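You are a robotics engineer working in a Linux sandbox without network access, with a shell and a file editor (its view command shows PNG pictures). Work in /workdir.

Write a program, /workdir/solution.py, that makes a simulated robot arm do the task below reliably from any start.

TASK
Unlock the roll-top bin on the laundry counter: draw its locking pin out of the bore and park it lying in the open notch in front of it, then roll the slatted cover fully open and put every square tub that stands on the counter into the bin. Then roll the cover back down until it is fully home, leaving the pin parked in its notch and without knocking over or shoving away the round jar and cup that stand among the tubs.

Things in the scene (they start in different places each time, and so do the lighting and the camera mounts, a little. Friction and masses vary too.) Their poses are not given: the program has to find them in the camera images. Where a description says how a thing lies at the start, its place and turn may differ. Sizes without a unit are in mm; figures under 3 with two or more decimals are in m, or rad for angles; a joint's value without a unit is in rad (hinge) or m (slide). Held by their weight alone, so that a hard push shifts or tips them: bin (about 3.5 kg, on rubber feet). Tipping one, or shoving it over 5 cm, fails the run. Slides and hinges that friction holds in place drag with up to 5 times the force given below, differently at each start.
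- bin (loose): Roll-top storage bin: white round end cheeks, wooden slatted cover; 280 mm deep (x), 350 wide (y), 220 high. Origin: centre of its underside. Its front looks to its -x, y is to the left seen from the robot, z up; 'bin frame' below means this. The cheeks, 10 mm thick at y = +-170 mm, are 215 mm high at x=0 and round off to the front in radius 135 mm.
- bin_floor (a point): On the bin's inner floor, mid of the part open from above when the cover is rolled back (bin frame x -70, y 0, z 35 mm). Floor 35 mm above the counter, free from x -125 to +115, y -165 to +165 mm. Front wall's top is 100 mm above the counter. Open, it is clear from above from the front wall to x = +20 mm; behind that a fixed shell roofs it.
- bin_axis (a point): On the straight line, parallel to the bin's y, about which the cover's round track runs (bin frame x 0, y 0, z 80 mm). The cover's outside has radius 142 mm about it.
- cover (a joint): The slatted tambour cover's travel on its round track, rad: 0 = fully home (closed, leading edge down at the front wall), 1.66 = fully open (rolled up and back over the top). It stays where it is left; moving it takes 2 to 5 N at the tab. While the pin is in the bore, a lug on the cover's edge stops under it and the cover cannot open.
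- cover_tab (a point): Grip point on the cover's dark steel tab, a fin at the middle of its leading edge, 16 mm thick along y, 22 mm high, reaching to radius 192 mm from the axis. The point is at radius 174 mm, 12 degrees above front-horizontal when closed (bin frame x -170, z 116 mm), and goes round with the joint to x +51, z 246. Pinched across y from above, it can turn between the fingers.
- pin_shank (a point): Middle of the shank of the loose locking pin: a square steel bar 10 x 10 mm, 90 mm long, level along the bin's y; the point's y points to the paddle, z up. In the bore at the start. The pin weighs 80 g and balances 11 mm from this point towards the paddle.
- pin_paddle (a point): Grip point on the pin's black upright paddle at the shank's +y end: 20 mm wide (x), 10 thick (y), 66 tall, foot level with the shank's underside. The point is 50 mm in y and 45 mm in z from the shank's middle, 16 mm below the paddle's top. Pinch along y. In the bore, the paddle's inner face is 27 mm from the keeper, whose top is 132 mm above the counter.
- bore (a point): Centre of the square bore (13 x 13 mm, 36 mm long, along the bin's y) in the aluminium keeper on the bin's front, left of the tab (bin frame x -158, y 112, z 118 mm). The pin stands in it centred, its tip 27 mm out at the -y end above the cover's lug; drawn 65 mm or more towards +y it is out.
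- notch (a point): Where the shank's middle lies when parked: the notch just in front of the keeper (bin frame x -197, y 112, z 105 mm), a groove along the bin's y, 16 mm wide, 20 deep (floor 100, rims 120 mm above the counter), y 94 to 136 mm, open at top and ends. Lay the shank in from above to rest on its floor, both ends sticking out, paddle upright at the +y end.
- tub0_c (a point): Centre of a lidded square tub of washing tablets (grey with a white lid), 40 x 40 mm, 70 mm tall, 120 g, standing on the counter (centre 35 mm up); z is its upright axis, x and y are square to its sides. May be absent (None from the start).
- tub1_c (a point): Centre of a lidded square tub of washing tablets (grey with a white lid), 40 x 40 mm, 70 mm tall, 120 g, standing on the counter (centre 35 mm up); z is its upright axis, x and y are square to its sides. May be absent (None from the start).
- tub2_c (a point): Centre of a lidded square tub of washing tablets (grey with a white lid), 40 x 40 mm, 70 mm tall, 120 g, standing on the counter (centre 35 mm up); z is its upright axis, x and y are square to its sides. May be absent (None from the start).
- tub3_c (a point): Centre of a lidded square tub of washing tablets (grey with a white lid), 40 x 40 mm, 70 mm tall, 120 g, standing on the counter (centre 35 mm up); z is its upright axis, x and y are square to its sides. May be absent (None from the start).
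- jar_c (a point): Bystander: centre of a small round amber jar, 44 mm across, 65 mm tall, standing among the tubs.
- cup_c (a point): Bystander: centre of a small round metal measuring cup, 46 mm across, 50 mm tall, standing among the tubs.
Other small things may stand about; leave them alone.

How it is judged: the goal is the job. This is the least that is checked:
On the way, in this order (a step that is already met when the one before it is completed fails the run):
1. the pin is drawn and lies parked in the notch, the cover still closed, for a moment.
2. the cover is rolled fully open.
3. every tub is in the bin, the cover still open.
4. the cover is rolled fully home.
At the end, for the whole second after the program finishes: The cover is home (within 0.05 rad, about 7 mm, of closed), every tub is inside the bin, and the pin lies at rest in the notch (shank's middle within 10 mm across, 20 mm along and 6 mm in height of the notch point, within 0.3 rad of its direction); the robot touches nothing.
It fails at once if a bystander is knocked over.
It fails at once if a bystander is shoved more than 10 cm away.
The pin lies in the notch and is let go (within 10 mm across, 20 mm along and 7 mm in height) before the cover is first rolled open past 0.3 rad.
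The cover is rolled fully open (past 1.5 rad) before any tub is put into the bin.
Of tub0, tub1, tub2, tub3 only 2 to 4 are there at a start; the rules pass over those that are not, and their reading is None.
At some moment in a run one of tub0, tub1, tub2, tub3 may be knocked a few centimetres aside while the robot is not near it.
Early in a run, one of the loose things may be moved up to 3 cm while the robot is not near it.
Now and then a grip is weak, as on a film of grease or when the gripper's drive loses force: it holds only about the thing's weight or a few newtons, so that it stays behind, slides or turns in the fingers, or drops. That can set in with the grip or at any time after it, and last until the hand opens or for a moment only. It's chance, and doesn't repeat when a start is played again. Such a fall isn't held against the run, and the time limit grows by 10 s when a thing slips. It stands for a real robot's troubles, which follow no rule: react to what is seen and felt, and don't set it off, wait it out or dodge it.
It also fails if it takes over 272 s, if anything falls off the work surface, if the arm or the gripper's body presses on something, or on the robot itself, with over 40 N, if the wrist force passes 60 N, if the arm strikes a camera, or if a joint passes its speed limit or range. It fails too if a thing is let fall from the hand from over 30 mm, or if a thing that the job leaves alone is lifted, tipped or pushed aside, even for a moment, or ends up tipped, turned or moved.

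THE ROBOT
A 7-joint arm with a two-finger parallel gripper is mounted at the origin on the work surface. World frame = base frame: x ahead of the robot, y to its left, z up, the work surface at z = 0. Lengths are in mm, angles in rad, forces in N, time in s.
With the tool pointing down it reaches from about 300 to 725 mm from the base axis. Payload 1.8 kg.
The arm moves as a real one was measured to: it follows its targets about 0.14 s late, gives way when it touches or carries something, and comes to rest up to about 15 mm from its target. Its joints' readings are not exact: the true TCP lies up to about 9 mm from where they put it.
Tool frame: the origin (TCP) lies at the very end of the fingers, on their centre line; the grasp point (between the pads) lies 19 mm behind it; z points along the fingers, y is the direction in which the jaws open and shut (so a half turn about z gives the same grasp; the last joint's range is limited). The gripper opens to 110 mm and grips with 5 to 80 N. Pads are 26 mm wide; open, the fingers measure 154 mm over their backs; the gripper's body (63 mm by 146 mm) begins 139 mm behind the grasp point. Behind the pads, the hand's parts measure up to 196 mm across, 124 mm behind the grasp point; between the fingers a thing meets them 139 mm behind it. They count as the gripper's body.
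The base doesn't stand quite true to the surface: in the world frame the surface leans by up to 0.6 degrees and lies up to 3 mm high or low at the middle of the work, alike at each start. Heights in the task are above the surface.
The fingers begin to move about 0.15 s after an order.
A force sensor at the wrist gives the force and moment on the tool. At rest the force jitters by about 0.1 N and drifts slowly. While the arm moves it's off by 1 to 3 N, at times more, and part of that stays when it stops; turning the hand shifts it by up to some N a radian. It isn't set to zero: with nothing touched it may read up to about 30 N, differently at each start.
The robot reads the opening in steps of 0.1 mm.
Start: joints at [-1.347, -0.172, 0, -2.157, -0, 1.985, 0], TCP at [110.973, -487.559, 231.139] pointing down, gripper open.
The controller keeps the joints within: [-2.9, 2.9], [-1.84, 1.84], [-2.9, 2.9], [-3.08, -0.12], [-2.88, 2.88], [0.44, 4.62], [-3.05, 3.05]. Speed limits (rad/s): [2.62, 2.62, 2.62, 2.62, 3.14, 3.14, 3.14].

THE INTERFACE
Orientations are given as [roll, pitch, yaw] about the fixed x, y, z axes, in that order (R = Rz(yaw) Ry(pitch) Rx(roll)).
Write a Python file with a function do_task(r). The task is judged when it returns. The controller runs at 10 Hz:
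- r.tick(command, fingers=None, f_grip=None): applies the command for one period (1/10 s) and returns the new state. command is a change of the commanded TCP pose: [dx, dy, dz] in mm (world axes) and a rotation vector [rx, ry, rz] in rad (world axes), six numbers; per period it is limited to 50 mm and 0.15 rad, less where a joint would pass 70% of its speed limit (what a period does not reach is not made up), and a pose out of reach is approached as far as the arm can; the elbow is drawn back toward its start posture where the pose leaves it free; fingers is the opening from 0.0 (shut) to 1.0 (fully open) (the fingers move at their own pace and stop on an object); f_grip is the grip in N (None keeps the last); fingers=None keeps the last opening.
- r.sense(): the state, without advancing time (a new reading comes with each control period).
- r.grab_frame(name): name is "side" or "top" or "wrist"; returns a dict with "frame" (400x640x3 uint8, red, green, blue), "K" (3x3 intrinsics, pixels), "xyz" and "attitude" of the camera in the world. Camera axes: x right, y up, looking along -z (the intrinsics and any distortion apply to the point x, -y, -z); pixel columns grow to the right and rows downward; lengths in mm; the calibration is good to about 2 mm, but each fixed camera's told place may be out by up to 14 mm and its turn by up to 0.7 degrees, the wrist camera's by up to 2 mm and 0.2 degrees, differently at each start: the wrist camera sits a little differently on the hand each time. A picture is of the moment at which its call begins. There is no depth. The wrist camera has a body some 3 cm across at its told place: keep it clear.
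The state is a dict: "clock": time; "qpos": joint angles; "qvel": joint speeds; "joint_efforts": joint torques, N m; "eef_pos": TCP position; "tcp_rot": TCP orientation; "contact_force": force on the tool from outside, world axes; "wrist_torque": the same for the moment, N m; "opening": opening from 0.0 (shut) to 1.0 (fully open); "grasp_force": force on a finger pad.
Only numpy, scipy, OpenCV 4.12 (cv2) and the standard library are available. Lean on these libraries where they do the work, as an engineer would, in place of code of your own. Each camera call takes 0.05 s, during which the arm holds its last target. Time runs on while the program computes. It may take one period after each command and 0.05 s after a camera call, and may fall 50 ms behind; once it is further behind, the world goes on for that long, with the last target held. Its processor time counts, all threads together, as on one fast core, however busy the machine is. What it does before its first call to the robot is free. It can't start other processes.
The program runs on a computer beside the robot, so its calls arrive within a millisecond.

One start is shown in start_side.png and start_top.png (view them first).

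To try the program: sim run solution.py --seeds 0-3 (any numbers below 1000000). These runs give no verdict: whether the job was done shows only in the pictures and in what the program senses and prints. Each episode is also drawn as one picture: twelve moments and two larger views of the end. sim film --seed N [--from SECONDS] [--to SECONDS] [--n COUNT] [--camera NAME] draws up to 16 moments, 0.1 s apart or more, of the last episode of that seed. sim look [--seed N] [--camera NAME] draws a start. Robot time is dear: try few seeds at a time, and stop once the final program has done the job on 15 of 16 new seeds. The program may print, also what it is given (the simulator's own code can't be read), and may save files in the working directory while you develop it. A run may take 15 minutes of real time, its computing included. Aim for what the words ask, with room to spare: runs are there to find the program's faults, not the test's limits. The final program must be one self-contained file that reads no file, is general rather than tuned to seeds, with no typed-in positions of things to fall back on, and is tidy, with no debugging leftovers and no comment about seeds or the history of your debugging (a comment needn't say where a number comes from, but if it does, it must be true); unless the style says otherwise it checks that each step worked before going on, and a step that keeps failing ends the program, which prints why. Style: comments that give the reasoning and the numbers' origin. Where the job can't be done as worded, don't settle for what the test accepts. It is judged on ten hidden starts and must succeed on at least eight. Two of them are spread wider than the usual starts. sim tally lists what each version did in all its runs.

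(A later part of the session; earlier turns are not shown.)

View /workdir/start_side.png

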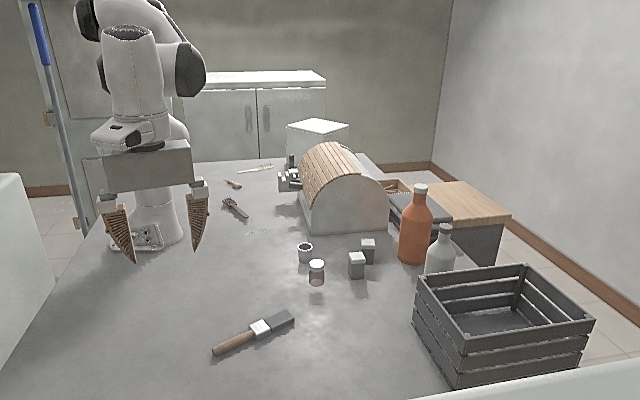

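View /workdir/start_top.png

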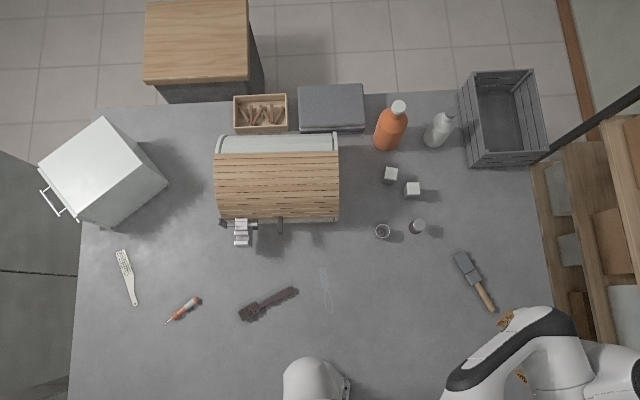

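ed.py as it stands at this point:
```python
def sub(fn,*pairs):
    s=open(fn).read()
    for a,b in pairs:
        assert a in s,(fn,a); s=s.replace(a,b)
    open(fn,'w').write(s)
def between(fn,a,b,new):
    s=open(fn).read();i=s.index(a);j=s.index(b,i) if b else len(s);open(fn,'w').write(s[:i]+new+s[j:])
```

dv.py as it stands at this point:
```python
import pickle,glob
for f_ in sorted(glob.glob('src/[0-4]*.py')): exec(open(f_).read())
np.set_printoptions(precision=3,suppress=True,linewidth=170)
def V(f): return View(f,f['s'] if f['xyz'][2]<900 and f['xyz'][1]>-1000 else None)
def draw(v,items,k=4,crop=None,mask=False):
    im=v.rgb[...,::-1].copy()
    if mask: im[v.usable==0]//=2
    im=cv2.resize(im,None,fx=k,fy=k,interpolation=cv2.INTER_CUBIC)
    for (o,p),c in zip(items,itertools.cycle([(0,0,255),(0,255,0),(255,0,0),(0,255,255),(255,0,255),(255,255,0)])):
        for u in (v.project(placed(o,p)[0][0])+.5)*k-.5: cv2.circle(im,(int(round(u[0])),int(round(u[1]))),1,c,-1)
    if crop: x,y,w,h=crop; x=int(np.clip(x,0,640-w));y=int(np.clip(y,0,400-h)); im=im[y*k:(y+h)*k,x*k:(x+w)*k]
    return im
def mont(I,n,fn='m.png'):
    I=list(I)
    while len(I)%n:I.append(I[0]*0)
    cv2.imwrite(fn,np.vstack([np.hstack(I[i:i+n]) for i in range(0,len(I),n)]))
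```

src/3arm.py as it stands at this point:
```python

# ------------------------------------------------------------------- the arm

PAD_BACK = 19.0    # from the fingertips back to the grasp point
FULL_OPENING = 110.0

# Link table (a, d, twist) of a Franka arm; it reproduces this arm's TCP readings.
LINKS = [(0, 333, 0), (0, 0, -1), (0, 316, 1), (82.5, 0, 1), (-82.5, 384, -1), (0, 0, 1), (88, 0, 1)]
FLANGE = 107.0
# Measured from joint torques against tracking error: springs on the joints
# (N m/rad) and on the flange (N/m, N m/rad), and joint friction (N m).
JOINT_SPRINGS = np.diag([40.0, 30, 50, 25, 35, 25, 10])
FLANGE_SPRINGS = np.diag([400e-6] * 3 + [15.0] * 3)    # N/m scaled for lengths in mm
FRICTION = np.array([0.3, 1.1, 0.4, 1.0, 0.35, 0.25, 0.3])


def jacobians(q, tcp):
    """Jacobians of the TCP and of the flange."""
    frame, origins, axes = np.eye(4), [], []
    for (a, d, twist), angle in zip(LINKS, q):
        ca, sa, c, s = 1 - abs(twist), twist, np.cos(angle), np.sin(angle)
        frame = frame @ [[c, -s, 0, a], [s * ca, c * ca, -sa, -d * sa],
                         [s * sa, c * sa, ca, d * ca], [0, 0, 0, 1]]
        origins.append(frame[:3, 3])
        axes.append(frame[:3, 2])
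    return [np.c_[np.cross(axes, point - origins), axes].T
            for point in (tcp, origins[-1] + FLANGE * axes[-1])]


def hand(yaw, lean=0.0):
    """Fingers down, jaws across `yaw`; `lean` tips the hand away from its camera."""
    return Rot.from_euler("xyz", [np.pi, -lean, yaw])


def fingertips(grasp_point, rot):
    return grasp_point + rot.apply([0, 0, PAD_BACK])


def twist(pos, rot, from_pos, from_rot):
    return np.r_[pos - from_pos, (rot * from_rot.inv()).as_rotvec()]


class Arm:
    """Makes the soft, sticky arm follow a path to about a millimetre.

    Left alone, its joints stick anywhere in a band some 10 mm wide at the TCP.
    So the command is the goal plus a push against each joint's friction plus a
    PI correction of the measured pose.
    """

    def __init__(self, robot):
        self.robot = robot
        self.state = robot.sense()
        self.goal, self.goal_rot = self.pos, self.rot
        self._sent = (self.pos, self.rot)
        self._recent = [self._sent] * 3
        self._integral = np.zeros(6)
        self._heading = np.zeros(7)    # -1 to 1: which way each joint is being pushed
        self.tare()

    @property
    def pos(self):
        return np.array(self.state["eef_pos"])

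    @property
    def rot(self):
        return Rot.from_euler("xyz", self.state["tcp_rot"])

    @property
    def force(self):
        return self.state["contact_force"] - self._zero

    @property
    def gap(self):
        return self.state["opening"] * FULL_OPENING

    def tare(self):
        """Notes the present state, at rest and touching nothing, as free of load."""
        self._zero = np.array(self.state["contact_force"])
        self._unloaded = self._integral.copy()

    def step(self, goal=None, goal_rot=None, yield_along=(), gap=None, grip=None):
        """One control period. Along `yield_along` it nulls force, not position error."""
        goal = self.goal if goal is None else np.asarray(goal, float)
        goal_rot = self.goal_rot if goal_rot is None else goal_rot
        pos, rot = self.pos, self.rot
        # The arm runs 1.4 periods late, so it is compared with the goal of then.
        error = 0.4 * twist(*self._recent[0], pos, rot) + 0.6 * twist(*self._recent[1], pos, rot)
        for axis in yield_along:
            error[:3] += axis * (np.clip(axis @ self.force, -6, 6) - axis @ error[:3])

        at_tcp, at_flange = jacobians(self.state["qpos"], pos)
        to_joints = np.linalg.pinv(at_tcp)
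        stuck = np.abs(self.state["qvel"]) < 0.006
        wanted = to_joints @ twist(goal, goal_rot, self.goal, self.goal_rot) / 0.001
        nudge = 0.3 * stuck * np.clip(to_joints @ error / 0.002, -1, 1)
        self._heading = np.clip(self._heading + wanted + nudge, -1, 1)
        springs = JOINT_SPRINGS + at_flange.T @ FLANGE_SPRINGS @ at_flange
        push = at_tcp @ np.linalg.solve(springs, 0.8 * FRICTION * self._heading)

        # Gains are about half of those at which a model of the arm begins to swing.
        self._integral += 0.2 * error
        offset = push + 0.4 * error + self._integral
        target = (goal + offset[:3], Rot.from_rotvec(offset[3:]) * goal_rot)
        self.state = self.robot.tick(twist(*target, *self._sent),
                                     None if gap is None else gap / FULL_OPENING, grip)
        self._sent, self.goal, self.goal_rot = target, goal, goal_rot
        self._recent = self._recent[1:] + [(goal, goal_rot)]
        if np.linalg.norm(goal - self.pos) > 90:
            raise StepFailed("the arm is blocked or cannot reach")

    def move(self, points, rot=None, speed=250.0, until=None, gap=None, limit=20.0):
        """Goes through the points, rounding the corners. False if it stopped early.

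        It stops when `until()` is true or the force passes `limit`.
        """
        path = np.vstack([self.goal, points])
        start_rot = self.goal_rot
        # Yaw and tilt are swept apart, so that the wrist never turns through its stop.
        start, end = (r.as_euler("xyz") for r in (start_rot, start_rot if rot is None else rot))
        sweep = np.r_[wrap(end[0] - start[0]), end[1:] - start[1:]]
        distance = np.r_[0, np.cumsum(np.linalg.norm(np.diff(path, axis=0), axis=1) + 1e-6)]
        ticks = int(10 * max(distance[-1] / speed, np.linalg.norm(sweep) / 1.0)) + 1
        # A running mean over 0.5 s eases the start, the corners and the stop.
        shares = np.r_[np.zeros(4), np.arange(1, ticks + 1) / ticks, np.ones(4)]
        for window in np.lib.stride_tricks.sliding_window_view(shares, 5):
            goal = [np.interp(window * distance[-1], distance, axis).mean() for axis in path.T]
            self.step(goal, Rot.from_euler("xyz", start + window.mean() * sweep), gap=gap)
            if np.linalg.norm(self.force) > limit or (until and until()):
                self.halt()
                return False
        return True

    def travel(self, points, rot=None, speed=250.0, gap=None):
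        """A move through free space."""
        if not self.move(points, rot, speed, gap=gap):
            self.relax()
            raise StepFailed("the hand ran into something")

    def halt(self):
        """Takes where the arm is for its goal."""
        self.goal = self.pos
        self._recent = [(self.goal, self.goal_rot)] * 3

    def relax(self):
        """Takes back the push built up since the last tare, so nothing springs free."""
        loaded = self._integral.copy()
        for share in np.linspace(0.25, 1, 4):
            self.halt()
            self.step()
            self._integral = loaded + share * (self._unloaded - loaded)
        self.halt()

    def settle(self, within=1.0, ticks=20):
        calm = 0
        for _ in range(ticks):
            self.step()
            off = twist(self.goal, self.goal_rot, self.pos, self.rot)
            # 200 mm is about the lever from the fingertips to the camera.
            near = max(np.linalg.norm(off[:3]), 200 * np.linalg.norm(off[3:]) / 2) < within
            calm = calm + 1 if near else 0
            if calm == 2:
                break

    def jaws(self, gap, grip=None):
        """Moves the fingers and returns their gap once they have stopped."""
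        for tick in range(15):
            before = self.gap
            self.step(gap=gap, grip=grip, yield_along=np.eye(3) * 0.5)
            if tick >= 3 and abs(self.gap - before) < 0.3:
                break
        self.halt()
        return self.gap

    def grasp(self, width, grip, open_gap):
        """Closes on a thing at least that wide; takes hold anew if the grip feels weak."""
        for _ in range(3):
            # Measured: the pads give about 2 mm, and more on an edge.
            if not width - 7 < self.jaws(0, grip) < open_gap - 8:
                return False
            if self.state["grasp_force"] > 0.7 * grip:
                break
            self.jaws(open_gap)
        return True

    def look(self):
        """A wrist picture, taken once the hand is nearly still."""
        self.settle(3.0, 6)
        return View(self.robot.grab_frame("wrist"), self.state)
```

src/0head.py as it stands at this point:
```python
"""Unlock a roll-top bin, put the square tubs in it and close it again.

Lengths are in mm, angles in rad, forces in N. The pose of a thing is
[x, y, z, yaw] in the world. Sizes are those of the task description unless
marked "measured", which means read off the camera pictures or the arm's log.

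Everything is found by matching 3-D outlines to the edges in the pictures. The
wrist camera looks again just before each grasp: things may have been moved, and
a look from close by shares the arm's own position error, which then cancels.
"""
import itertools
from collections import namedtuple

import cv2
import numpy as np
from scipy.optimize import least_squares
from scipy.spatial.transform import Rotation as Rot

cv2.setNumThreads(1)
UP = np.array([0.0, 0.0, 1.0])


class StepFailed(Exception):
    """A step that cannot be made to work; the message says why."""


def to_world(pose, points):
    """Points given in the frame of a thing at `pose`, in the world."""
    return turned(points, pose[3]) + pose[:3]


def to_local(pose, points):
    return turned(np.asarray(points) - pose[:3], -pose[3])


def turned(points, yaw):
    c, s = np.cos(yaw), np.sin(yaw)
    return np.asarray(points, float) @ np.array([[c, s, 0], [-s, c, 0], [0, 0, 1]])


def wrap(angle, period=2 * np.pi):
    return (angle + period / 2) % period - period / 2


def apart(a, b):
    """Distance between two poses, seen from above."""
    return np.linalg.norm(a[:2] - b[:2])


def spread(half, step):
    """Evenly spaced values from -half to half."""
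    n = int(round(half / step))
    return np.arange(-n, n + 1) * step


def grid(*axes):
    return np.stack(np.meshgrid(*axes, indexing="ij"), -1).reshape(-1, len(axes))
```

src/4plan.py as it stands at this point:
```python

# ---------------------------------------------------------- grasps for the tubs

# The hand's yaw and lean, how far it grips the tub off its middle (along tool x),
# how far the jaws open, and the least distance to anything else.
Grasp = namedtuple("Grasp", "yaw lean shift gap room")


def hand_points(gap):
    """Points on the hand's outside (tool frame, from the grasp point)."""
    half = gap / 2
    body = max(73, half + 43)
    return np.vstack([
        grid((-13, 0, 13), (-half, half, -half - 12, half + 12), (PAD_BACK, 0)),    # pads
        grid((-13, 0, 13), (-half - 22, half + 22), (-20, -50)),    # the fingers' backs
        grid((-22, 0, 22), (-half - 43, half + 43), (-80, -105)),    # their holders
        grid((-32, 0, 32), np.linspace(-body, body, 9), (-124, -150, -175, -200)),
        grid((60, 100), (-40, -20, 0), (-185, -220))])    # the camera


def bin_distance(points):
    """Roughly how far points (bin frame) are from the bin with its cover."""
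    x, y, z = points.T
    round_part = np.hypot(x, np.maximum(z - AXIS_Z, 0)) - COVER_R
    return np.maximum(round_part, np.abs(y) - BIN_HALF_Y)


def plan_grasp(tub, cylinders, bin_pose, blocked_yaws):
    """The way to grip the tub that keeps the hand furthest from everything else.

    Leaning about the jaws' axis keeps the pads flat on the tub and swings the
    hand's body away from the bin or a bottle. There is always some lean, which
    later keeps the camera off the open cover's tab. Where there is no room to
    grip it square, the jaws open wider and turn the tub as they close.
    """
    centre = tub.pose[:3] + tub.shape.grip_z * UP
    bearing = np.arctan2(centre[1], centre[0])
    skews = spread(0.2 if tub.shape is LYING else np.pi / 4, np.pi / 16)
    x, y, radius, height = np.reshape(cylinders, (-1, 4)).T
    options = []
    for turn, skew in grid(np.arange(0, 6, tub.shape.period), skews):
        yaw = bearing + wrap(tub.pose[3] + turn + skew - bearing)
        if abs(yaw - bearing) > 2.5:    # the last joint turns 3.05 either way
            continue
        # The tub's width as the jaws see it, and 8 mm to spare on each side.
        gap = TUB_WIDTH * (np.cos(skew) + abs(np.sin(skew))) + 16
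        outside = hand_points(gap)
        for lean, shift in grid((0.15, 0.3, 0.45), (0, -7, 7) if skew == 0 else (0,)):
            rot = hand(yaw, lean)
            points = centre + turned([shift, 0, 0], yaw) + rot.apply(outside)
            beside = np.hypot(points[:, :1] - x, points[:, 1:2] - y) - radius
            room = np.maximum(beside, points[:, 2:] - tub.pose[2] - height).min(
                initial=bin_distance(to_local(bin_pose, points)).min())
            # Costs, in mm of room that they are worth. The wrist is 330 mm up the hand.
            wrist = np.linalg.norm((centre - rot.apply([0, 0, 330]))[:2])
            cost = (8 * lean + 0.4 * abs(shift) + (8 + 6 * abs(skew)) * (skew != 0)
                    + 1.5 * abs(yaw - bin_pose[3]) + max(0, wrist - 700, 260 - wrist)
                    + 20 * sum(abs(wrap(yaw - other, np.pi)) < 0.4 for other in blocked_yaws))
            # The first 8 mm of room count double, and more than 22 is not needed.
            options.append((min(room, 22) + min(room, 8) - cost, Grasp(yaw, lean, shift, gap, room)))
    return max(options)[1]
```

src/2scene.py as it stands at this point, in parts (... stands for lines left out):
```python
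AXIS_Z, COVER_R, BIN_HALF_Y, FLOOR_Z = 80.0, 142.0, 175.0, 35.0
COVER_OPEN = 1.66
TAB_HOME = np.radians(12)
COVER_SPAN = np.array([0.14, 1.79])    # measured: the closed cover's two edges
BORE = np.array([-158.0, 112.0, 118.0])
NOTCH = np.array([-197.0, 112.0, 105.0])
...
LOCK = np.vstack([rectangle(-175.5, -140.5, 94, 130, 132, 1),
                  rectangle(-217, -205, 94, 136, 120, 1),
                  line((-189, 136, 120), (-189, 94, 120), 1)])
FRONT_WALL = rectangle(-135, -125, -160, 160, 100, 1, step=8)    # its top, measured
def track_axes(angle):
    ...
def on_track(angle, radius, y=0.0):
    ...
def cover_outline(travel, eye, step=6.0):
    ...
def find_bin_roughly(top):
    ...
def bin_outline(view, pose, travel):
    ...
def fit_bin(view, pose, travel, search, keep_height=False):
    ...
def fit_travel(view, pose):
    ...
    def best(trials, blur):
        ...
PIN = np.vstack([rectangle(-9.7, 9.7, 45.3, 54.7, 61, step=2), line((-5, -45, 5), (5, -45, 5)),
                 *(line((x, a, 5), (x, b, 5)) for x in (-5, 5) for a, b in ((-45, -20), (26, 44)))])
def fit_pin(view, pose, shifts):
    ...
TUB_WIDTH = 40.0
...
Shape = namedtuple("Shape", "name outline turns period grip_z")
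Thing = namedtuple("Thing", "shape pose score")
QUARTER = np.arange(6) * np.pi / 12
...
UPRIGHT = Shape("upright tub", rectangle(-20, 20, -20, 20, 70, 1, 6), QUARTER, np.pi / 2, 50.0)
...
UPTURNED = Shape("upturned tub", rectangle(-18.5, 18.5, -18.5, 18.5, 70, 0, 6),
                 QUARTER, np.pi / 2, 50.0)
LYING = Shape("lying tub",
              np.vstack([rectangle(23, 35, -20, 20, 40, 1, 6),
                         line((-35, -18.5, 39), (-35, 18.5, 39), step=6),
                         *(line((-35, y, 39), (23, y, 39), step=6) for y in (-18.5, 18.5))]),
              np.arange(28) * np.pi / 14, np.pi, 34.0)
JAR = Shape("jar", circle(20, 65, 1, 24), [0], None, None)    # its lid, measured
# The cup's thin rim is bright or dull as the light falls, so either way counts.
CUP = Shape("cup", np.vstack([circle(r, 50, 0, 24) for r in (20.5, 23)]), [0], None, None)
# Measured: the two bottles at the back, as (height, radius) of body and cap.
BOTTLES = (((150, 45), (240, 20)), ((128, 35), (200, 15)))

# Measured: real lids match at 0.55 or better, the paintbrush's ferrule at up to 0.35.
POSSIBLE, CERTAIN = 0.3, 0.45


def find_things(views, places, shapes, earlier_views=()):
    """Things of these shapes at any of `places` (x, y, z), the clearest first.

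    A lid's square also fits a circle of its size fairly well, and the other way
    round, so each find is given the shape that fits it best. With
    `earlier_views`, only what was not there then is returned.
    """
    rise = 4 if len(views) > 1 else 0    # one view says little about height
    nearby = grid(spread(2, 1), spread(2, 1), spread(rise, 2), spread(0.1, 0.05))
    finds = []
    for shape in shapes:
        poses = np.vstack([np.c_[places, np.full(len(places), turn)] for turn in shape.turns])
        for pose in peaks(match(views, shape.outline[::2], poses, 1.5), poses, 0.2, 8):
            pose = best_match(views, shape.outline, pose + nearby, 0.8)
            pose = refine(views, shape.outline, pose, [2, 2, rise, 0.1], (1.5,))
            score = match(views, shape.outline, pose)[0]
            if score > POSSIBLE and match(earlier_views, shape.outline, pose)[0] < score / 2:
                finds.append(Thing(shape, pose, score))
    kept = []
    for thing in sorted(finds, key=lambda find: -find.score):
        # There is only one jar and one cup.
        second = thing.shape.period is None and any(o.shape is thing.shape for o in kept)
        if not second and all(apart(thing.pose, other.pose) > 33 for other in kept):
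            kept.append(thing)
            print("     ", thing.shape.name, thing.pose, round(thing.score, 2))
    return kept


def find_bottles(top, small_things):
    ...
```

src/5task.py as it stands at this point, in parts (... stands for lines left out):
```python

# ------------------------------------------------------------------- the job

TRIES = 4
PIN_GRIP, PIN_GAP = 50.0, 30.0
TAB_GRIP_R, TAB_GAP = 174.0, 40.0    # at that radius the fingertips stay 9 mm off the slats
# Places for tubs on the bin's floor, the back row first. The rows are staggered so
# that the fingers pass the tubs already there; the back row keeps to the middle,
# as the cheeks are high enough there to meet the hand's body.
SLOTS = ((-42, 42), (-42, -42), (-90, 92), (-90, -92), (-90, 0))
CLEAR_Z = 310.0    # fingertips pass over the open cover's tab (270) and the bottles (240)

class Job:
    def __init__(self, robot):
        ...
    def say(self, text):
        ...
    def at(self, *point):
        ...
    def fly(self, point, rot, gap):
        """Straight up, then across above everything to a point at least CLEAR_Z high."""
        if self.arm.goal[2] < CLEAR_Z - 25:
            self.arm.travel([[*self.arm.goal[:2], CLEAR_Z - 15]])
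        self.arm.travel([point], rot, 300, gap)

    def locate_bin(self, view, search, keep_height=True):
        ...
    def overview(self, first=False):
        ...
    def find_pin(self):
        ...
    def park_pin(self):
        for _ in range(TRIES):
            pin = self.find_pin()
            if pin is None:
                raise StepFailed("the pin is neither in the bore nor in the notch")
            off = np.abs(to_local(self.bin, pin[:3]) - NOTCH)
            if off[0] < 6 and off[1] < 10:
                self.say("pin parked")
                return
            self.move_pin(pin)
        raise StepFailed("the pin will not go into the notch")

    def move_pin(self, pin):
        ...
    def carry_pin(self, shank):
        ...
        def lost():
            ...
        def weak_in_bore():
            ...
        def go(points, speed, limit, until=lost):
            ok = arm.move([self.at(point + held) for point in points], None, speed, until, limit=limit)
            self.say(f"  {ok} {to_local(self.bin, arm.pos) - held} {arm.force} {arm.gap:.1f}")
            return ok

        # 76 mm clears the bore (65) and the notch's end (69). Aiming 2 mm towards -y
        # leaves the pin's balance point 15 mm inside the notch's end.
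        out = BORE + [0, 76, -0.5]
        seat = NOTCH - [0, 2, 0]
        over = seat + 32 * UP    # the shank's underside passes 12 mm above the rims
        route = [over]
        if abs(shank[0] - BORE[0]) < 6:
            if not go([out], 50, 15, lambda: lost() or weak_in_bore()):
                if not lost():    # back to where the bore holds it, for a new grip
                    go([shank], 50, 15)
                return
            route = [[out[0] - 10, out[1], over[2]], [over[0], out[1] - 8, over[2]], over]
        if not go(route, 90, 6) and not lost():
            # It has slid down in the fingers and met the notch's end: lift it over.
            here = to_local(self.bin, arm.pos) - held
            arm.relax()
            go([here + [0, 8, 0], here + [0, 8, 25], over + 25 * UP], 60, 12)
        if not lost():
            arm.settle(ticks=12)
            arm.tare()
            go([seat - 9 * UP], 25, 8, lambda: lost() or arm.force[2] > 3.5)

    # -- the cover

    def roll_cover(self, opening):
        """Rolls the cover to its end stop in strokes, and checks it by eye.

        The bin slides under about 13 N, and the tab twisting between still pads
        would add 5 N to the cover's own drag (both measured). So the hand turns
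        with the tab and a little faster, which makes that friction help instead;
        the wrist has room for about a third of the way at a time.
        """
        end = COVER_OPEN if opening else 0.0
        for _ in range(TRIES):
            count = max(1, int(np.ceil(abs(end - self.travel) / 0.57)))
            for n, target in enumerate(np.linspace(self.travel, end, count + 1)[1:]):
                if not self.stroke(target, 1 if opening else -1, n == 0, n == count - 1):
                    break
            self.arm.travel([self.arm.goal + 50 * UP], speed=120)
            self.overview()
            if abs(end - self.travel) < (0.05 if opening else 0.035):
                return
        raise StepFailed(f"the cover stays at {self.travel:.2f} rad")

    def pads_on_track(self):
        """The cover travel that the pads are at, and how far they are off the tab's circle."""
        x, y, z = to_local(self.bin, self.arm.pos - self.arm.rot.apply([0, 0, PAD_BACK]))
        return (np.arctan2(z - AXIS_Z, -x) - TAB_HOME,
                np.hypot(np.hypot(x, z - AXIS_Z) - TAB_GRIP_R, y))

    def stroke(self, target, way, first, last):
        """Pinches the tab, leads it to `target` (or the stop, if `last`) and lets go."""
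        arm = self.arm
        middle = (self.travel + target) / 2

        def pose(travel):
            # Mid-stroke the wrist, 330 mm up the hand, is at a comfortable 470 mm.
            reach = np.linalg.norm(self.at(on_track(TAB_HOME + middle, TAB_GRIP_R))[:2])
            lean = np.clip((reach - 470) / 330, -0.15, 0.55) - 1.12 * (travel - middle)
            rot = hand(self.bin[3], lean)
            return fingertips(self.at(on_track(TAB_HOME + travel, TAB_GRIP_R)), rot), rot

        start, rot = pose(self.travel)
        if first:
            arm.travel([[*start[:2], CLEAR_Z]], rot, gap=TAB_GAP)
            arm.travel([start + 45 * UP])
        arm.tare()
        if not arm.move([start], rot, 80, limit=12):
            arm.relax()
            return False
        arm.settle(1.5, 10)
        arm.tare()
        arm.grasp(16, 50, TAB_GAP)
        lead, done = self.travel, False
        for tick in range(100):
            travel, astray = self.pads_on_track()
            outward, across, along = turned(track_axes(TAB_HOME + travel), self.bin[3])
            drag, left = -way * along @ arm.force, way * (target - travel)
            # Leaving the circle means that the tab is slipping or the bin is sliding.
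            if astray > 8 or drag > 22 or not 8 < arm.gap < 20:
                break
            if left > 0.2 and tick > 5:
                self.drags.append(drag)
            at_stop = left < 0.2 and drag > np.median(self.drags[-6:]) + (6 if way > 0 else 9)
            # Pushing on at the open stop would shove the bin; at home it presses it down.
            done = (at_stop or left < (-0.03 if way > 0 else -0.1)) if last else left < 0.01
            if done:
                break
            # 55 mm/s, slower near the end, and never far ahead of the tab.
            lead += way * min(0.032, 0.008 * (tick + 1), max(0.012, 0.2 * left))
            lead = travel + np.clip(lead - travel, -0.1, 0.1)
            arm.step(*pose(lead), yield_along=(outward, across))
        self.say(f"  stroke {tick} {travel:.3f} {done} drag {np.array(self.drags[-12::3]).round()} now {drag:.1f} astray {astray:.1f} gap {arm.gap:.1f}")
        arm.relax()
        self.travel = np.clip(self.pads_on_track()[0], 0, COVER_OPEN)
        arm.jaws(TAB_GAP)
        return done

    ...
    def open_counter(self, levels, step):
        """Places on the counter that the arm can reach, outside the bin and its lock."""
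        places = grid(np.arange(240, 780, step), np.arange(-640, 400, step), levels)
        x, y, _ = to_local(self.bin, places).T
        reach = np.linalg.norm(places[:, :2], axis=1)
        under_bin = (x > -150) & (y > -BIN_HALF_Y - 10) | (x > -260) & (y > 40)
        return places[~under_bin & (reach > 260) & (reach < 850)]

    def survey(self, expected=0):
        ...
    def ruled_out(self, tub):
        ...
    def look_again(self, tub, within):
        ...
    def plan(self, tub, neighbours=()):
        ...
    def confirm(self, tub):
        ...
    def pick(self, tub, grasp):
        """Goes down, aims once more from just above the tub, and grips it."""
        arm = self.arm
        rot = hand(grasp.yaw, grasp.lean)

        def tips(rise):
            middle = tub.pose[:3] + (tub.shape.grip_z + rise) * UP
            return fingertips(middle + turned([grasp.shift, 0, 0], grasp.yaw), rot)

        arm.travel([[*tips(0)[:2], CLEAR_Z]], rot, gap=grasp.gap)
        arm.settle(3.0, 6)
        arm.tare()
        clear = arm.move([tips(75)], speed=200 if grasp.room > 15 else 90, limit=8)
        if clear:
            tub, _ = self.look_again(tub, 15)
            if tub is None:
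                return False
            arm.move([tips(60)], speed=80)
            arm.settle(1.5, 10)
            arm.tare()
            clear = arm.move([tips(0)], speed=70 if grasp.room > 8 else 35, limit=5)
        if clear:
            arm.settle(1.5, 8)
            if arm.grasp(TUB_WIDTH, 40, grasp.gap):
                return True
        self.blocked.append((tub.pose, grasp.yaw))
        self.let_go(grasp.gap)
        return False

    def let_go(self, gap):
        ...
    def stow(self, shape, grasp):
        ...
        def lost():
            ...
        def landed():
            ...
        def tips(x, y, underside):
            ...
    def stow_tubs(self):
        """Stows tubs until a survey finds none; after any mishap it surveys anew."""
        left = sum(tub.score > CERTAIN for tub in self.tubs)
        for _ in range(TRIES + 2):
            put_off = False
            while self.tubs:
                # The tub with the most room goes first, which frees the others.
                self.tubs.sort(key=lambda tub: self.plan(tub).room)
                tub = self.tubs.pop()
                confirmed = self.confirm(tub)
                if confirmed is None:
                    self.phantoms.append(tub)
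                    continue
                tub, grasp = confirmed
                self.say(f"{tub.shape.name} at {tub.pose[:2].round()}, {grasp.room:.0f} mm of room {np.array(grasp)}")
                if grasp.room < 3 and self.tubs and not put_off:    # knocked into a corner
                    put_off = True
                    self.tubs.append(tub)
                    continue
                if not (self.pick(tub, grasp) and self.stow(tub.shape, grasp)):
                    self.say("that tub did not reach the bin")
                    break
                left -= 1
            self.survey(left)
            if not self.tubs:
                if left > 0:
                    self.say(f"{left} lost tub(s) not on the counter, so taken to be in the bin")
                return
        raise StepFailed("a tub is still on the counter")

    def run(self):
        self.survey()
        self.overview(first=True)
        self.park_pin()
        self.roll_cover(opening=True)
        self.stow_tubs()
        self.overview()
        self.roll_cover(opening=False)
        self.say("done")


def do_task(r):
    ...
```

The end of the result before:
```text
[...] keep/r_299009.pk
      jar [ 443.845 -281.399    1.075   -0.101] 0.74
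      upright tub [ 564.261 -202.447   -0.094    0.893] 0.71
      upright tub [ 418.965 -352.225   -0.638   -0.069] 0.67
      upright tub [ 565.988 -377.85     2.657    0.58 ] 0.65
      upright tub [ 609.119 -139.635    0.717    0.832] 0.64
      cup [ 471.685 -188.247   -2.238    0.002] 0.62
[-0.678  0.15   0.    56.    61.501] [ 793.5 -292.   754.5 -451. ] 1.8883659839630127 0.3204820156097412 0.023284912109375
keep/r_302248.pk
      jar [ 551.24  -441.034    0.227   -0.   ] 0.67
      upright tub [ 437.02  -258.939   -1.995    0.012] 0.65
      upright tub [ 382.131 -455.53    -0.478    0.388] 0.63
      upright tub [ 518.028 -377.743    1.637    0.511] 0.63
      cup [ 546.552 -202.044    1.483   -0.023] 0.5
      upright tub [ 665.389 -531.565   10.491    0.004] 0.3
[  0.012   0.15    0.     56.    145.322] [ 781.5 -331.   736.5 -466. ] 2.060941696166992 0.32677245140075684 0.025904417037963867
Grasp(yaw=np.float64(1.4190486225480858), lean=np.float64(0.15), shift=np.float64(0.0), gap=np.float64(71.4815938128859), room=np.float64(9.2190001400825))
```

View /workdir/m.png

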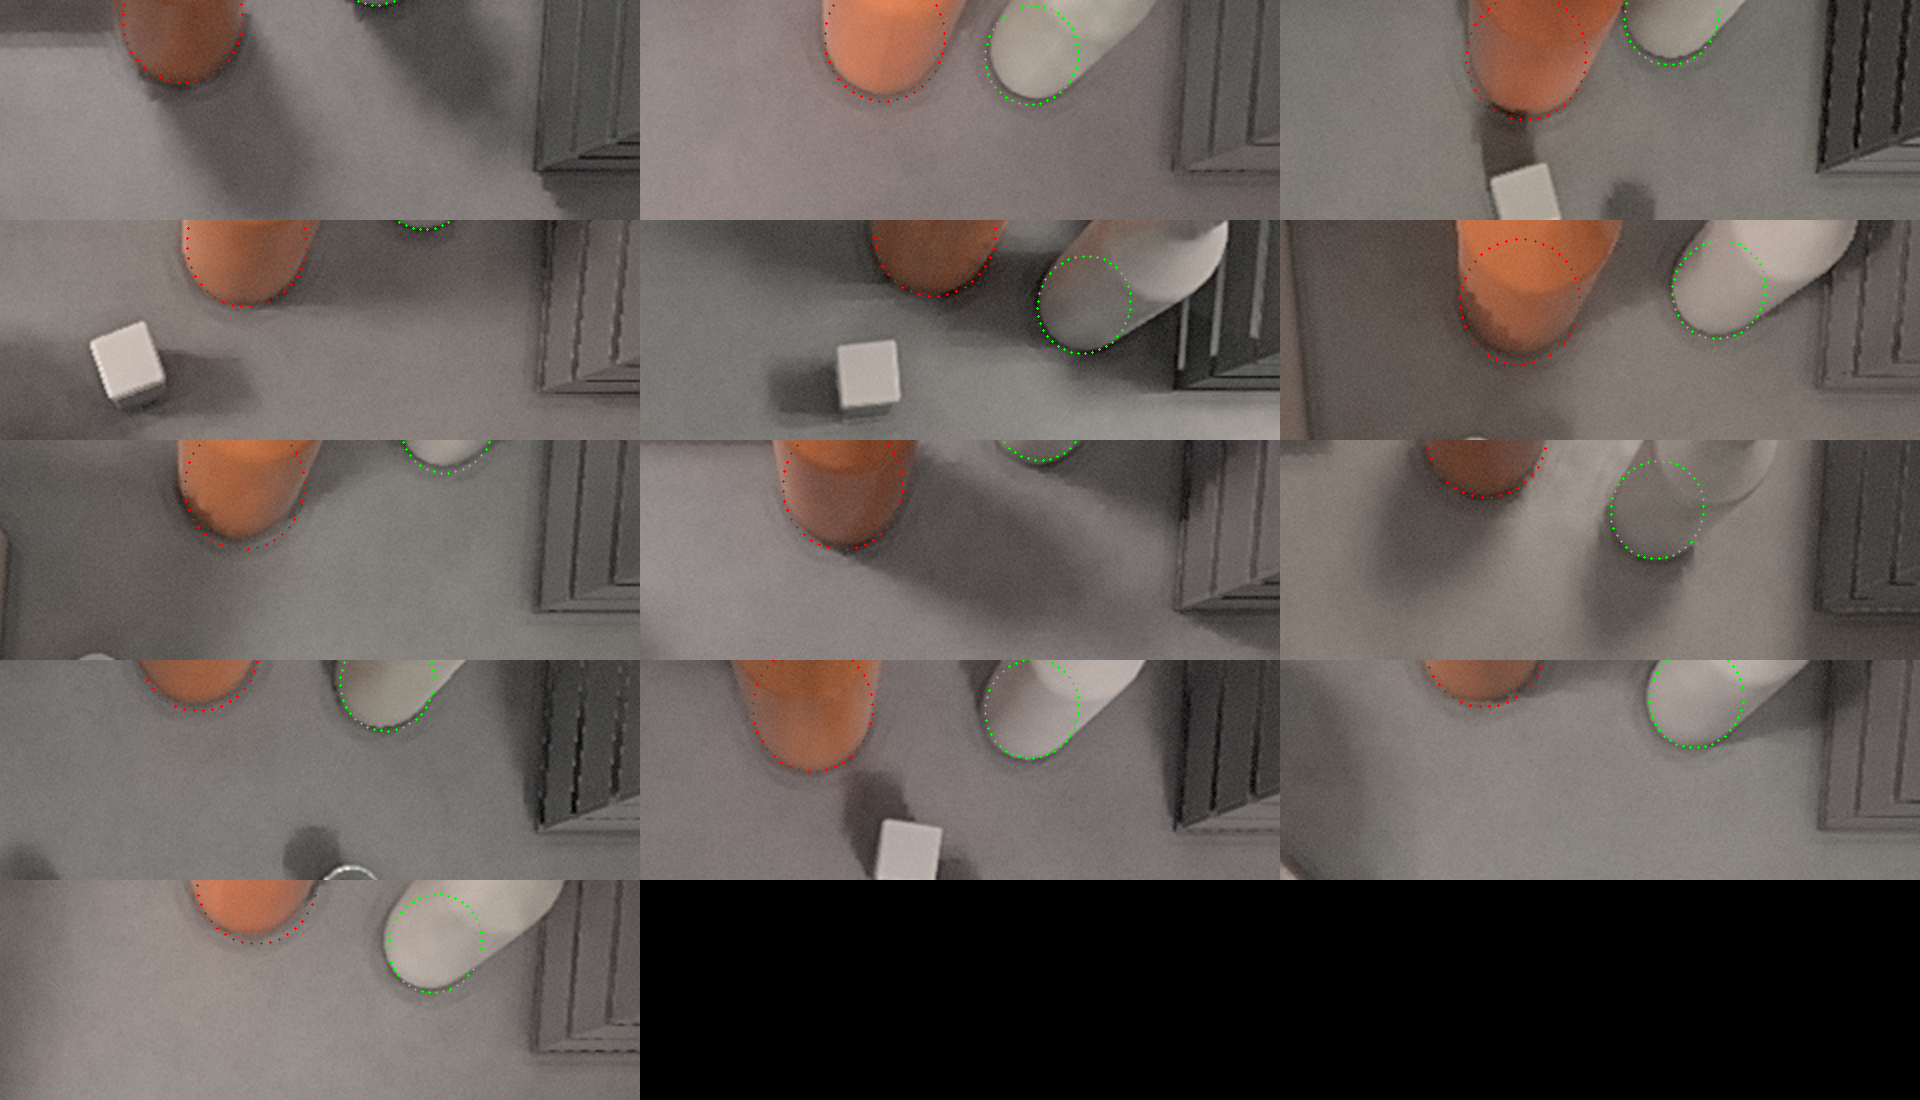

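```bash
cd /workdir; python3 - <<'E'
from ed import *
sub('src/3arm.py',('''        # Yaw and tilt are swept apart, so that the wrist never turns through its stop.
        start, end = (r.as_euler("xyz") for r in (start_rot, start_rot if rot is None else rot))
        sweep = np.r_[wrap(end[0] - start[0]), end[1:] - start[1:]]
''','''        start, end = (r.as_euler("xyz") for r in (self.goal_rot, self.goal_rot if rot is None else rot))
        # Yaw is counted from the arm's bearing, so the last joint never turns through its stop.
        for angles, point in ((start, path[0]), (end, path[-1])):
            angles[2] = bearing(point) + wrap(angles[2] - bearing(point))
        sweep = np.r_[wrap(end[0] - start[0]), end[1:] - start[1:]]
'''),("        start_rot = self.goal_rot\n",""),
('''def twist(''','''def within_reach(tcp, rot):
    """The point, drawn towards the base as far as is needed to reach it."""
    wrist = tcp - rot.apply([0, 0, WRIST_BACK])
    # From the shoulder (333 up) the arm spans 720, of which 695 is used; then comes 88 more.
    furthest = 88 + np.sqrt(695 ** 2 - (wrist[2] - 333) ** 2)
    return tcp - np.r_[wrist[:2], 0] * max(0, 1 - furthest / np.linalg.norm(wrist[:2]))


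def twist('''),("FULL_OPENING = 110.0\n","WRIST_BACK = 348.0    # and back to the last joint (measured)\nFULL_OPENING = 110.0\n"))
sub('src/0head.py',("def spread(",'''def bearing(point):
    return np.arctan2(point[1], point[0])


def spread('''))
sub('src/4plan.py',("    bearing = np.arctan2(centre[1], centre[0])\n",""),("yaw = bearing + wrap(tub.pose[3] + turn + skew - bearing)","yaw = wrap(tub.pose[3] + turn + skew)"),("abs(yaw - bearing) > 2.5","abs(wrap(yaw - bearing(centre))) > 2.5"),
("# ---------------------------------------------------------- grasps for the tubs","# ----------------------------------------------------------- choosing a grasp"))
open('src/4plan.py','a').write('''
def plan_pin_rescue(pin, bin_pose):
    """A grasp that suits the fallen pin both where it lies and in the notch.

    A pin on its side or back has to make a quarter turn, so the hand takes it
    slanting one way and delivers it slanting the other. Returns the fingertips'
    place and the hand's rotation in the pin's frame, or None if nothing fits.
    """
    grasps = []
    for flip in (0, np.pi):
        for slant in (0, -0.3, 0.3, -0.7, 0.7, -0.85, 0.85):    # on the paddle, jaws along the shank
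            grasps.append(([2.5 * np.sign(slant), 50, 28], Rot.from_euler("y", slant) * hand(flip)))
        for slant in (0.7, 0.85):    # on the shank's tip, which sticks out of the notch
            grasps.append(([0, -33, -8], Rot.from_euler("x", slant) * hand(flip + np.pi / 2)))
    outside = hand_points(PIN_GAP) - [0, 0, PAD_BACK]
    options = []
    for tip, rot in grasps:
        room = np.inf
        for fallen, (origin, turn) in ((True, pin_frame(pin)),
                                       (False, (to_world(bin_pose, NOTCH), Rot.from_euler("z", bin_pose[3])))):
            tcp, held = origin + turn.apply(tip), turn * rot
            points = to_local(bin_pose, tcp + held.apply(outside))
            room = min(room, bin_distance(points).min())
            if fallen:    # the keeper and notch, taken as a block that reaches the counter
                room = min(room, (np.abs(points - [-176, 115, 66]) - [41, 21, 66]).max(1).min())
            wrist = tcp - held.apply([0, 0, WRIST_BACK])
            roll, pitch, yaw = held.as_euler("xyz")
            if (abs(wrap(roll - np.pi)) > 0.01 or abs(pitch) > 0.9 or abs(wrap(yaw - bearing(wrist))) > 2.9
                    or not 220 < np.linalg.norm(wrist[:2]) < 740):
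                room = -np.inf
        slant = np.arccos(-rot.apply(UP)[2])
        print("   option", tip, slant, room)
        if room > 2:
            options.append((min(room, 15) - 5 * slant, tip, rot))
    return max(options, key=lambda option: option[0])[1:] if options else None

''')
sub('src/2scene.py',("def find_things(",'''def fallen_pin(name, turn, height, outline):
    """A way for the pin to lie on the counter: `outline` is what is then on top."""
    PIN_RESTS[name] = (turn, height)
    outline = outline.copy()
    outline[:, 2] += height
    return Shape(name, outline, np.arange(40) * np.pi / 20, None, None)


def pin_frame(pin):
    """Place and rotation of a fallen pin's frame."""
    turn, height = PIN_RESTS[pin.shape.name]
    return pin.pose[:3] + height * UP, Rot.from_euler("z", pin.pose[3]) * turn


PIN_RESTS = {}
SHANK_TOP = rectangle(-5, 5, -45, 43, 5, step=6)
FALLEN_PINS = (
    fallen_pin("upright pin", Rot.identity(), 5,
               np.vstack([SHANK_TOP, rectangle(-10, 10, 45, 55, 61, -1, 3)])),
    fallen_pin("pin on its back", Rot.from_euler("x", -np.pi / 2), 55,
               np.vstack([rectangle(-10, 10, -5, 61, -45, -1, 5), rectangle(-5, 5, -5, 5, 45)])),
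    *(fallen_pin(f"pin on its {name} side", Rot.from_euler("y", side * np.pi / 2), 9,
                 np.vstack([SHANK_TOP, rectangle(side * 28 - 33, side * 28 + 33, 45, 55, 11, -1, 5)]))
      for name, side in (("far", 1), ("near", -1))))


def find_things('''),("# There is only one jar and one cup.","# There is only one jar, one cup and one pin."))
sub('src/5task.py',("PIN_GRIP, PIN_GAP = 50.0, 30.0\n","PIN_GRIP = 50.0\n"),("self.arm.travel([point], rot, 300, gap)","self.arm.travel([within_reach(point, rot)], rot, 300, gap)"),
("        arm.travel([[*tips(0)[:2], CLEAR_Z]], rot, gap=grasp.gap)\n","        self.fly([*tips(0)[:2], CLEAR_Z], rot, grasp.gap)\n"),("(reach < 850)","(reach < 810)"),
("        self.survey()\n        self.overview(first=True)","        self.overview(first=True)"),("        left = sum(tub.score","        self.survey()\n        left = sum(tub.score"),
("arm.travel([[*start[:2], CLEAR_Z]], rot, gap=TAB_GAP)","self.fly([*start[:2], CLEAR_Z], rot, TAB_GAP)"),
('''                raise StepFailed("the pin is neither in the bore nor in the notch")
''','''                self.rescue_pin()
                continue
'''),
('''        if not lost():
            arm.settle(ticks=12)
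            arm.tare()
            go([seat - 9 * UP], 25, 8, lambda: lost() or arm.force[2] > 3.5)
''','''        if not lost():
            self.seat_pin(self.at(seat + held))

    def seat_pin(self, seated):
        """Lowers the pin by feel; `seated` is where the fingertips should end up.

        If it lands early it is on a rim, or has slid in the fingers: then the
        places to either side are tried, and the one where it went lowest is used.
        """
        arm = self.arm

        def lower(aside):
            goal = seated + turned([aside, 0, 0], self.bin[3])
            arm.move([[*goal[:2], arm.goal[2]]], speed=40)
            arm.settle(ticks=12)
            arm.tare()
            arm.move([goal - 10 * UP], speed=25, limit=8,
                     until=lambda: arm.gap < 4 or arm.force[2] > 3.5)
            self.say(f"  seat {aside} {arm.pos - seated} {arm.force} {arm.gap:.1f}")
            return arm.pos[2] - seated[2]

        early = {}
        for aside in (0, 4.5, -4.5):
            early[aside] = lower(aside)
            if early[aside] < 9 or arm.gap < 4:
                return
            arm.relax()
            arm.move([[*arm.goal[:2], seated[2] + max(early[aside] + 6, 26)]], speed=60)
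        lower(min(early, key=lambda aside: early[aside] + abs(aside)))

    def rescue_pin(self):
        """Finds the pin on the counter round the lock, and takes it to the notch."""
        arm = self.arm
        views = []
        for x, y in ((-290, 110), (-220, 260)):
            self.fly(self.at(x, y, 240), hand(self.bin[3], 0.1), FULL_OPENING)
            views.append(arm.look())
        places = grid(np.arange(-330, 0, 4), np.arange(0, 370, 4), [0])
        places = to_world(self.bin, places[bin_distance(places) > 0])
        pins = find_things(views, places, FALLEN_PINS)
        if not pins:
            raise StepFailed("the pin is not in the bore, in the notch or on the counter")
        pin = pins[0]
        pin.pose[2] = self.bin[2]
        self.say(f"{pin.shape.name} on the counter at {pin.pose[:2].round()}")
        grasp = plan_pin_rescue(pin, self.bin)
        if grasp is None:
            raise StepFailed("there is no room to grip the fallen pin")
        tip, rot = grasp
        origin, turn = pin_frame(pin)
        there = origin + turn.apply(tip)
        self.fly([*there[:2], CLEAR_Z], turn * rot, PIN_GAP)
        arm.tare()
        if arm.move([there + 35 * UP], speed=120, limit=8):
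            arm.settle()
            arm.tare()
            arm.move([there], speed=30, limit=3.5)    # a fingertip may meet the counter
            arm.settle(ticks=8)
            if arm.grasp(10, PIN_GRIP, PIN_GAP):
                away = (there - self.bin[:3]) * [1, 1, 0]
                clear = there + 40 * away / np.linalg.norm(away)
                upright = Rot.from_euler("z", self.bin[3])
                seated = self.at(NOTCH + tip - [0, 2, 0])
                arm.travel([there + 15 * UP, clear + 25 * UP, [*clear[:2], CLEAR_Z]], speed=150)
                self.fly([*seated[:2], CLEAR_Z], upright * rot, None)
                if arm.move([seated + 32 * UP], speed=100, limit=10):
                    self.seat_pin(seated)
        arm.relax()
        arm.jaws(PIN_GAP - 10)
        arm.travel([arm.goal + 70 * UP], speed=100)
        self.fly([*arm.goal[:2], CLEAR_Z], hand(self.bin[3]), PIN_GAP)
'''))
sub('src/4plan.py',("\n# The hand's yaw and lean","\nPIN_GAP = 30.0\n# The hand's yaw and lean"))
sub('src/2scene.py',("POSSIBLE, CERTAIN = 0.3, 0.45","POSSIBLE, CERTAIN = 0.33, 0.47"),("at up to 0.35","at up to 0.4"))
E
cat > t15.py <<'E'
from dv import *
import time
I=[]
for fn in sorted(glob.glob('pindrop/r_*')):
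    F,L=pickle.load(open(fn,'rb'));print(fn);B=F[-1]['bin'];print(B)
    W=[V(f) for f in F[-2:]];t=time.time()
    pl=grid(np.arange(-330, 0, 4), np.arange(0, 370, 4), [0]);pl=to_world(B,pl[bin_distance(pl)>0])
    th=find_things(W,pl,FALLEN_PINS);print(time.time()-t)
    if th:
        p=th[0];print(plan_pin_rescue(p,B));u=W[1].project(p.pose[:3]);I.append(draw(W[1],[(p.shape.outline,p.pose)],4,(u[0]-80,u[1]-60,160,120)))
mont(I,2)
E
python3 t15.py | grep -v inf
```

View /workdir/m.png

```text
pindrop/r_260652.pk
[588.78  192.522   8.646   0.109]
      upright pin [411.409 389.513   4.739   0.096] 0.68
      pin on its back [415.464 347.012   4.87    0.105] 0.35
15.875456094741821
   option [np.float64(0.0), 50, 28] 0.0 16.68432310790189
   option [np.float64(-2.5), 50, 28] 0.29999999999999977 32.221644385967636
   option [np.float64(2.5), 50, 28] 0.29999999999999977 15.948462673637124
   option [np.float64(-2.5), 50, 28] 0.7000000000000001 53.30745203497273
   option [np.float64(-2.5), 50, 28] 0.8499999999999999 53.37723848669239
   option [0, -33, -8] 0.6999999999999998 -58.15765091123305
   option [0, -33, -8] 0.8499999999999999 -58.02744059182345
   option [np.float64(0.0), 50, 28] 0.0 16.68432310790189
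   option [np.float64(-2.5), 50, 28] 0.29999999999999977 32.221644385967636
   option [np.float64(2.5), 50, 28] 0.29999999999999977 15.948462673637067
   option [np.float64(-2.5), 50, 28] 0.7000000000000001 53.30745203497273
   option [np.float64(-2.5), 50, 28] 0.8499999999999999 53.37723848669239
   option [0, -33, -8] 0.6999999999999998 -58.157650911233105
   option [0, -33, -8] 0.85 -58.02744059182352
([np.float64(0.0), 50, 28], Rotation.from_matrix(array([[ 1.,  0.,  0.],
                            [ 0., -1., -0.],
                            [ 0.,  0., -1.]])))
pindrop/r_279130.pk
[582.719 120.286   3.888  -0.096]
      pin on its back [431.199 332.796   7.068   6.126] 0.49
14.966708183288574
   option [0, -33, -8] 0.8499999999999999 4.602962463733462
   option [0, -33, -8] 0.85 4.602962463733434
([0, -33, -8], Rotation.from_matrix(array([[-0.   ,  1.   ,  0.   ],
                            [ 0.66 , -0.   ,  0.751],
                            [ 0.751,  0.   , -0.66 ]])))
pindrop/r_288016.pk
[592.69   49.766   6.732  -0.107]
      pin on its far side [471.272 269.823   4.21    0.899] 0.51
      upright pin [524.428 244.217   9.031   4.621] 0.36
11.709110975265503
None
pindrop/r_291227.pk
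[609.697 161.36    6.292   0.031]
      upright pin [503.002 378.002  10.357   4.75 ] 0.61
      pin on its back [416.814 425.734   0.512   3.24 ] 0.38
15.036612272262573
   option [np.float64(0.0), 50, 28] 0.0 12.784070747952285
   option [np.float64(-2.5), 50, 28] 0.29999999999999977 35.04689411082134
   option [np.float64(2.5), 50, 28] 0.29999999999999977 -32.811477791223524
   option [np.float64(2.5), 50, 28] 0.7000000000000001 -92.5734591664056
   option [0, -33, -8] 0.6999999999999998 7.498272524523799
   option [0, -33, -8] 0.8499999999999999 9.669656329222164
   option [np.float64(0.0), 50, 28] 0.0 12.784070747952285
   option [np.float64(-2.5), 50, 28] 0.29999999999999977 35.04689411082134
   option [np.float64(2.5), 50, 28] 0.29999999999999977 -32.811477791223524
   option [np.float64(2.5), 50, 28] 0.7000000000000001 -76.04976741489058
   option [0, -33, -8] 0.6999999999999998 7.498272524523799
   option [0, -33, -8] 0.85 9.669656329222136
([np.float64(-2.5), 50, 28], Rotation.from_matrix(array([[ 0.955, -0.   ,  0.296],
                            [ 0.   , -1.   , -0.   ],
                            [ 0.296,  0.   , -0.955]])))
<sys>:0: UserWarning: Gimbal lock detected. Setting third angle to zero since it is not possible to uniquely determine all angles.
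```

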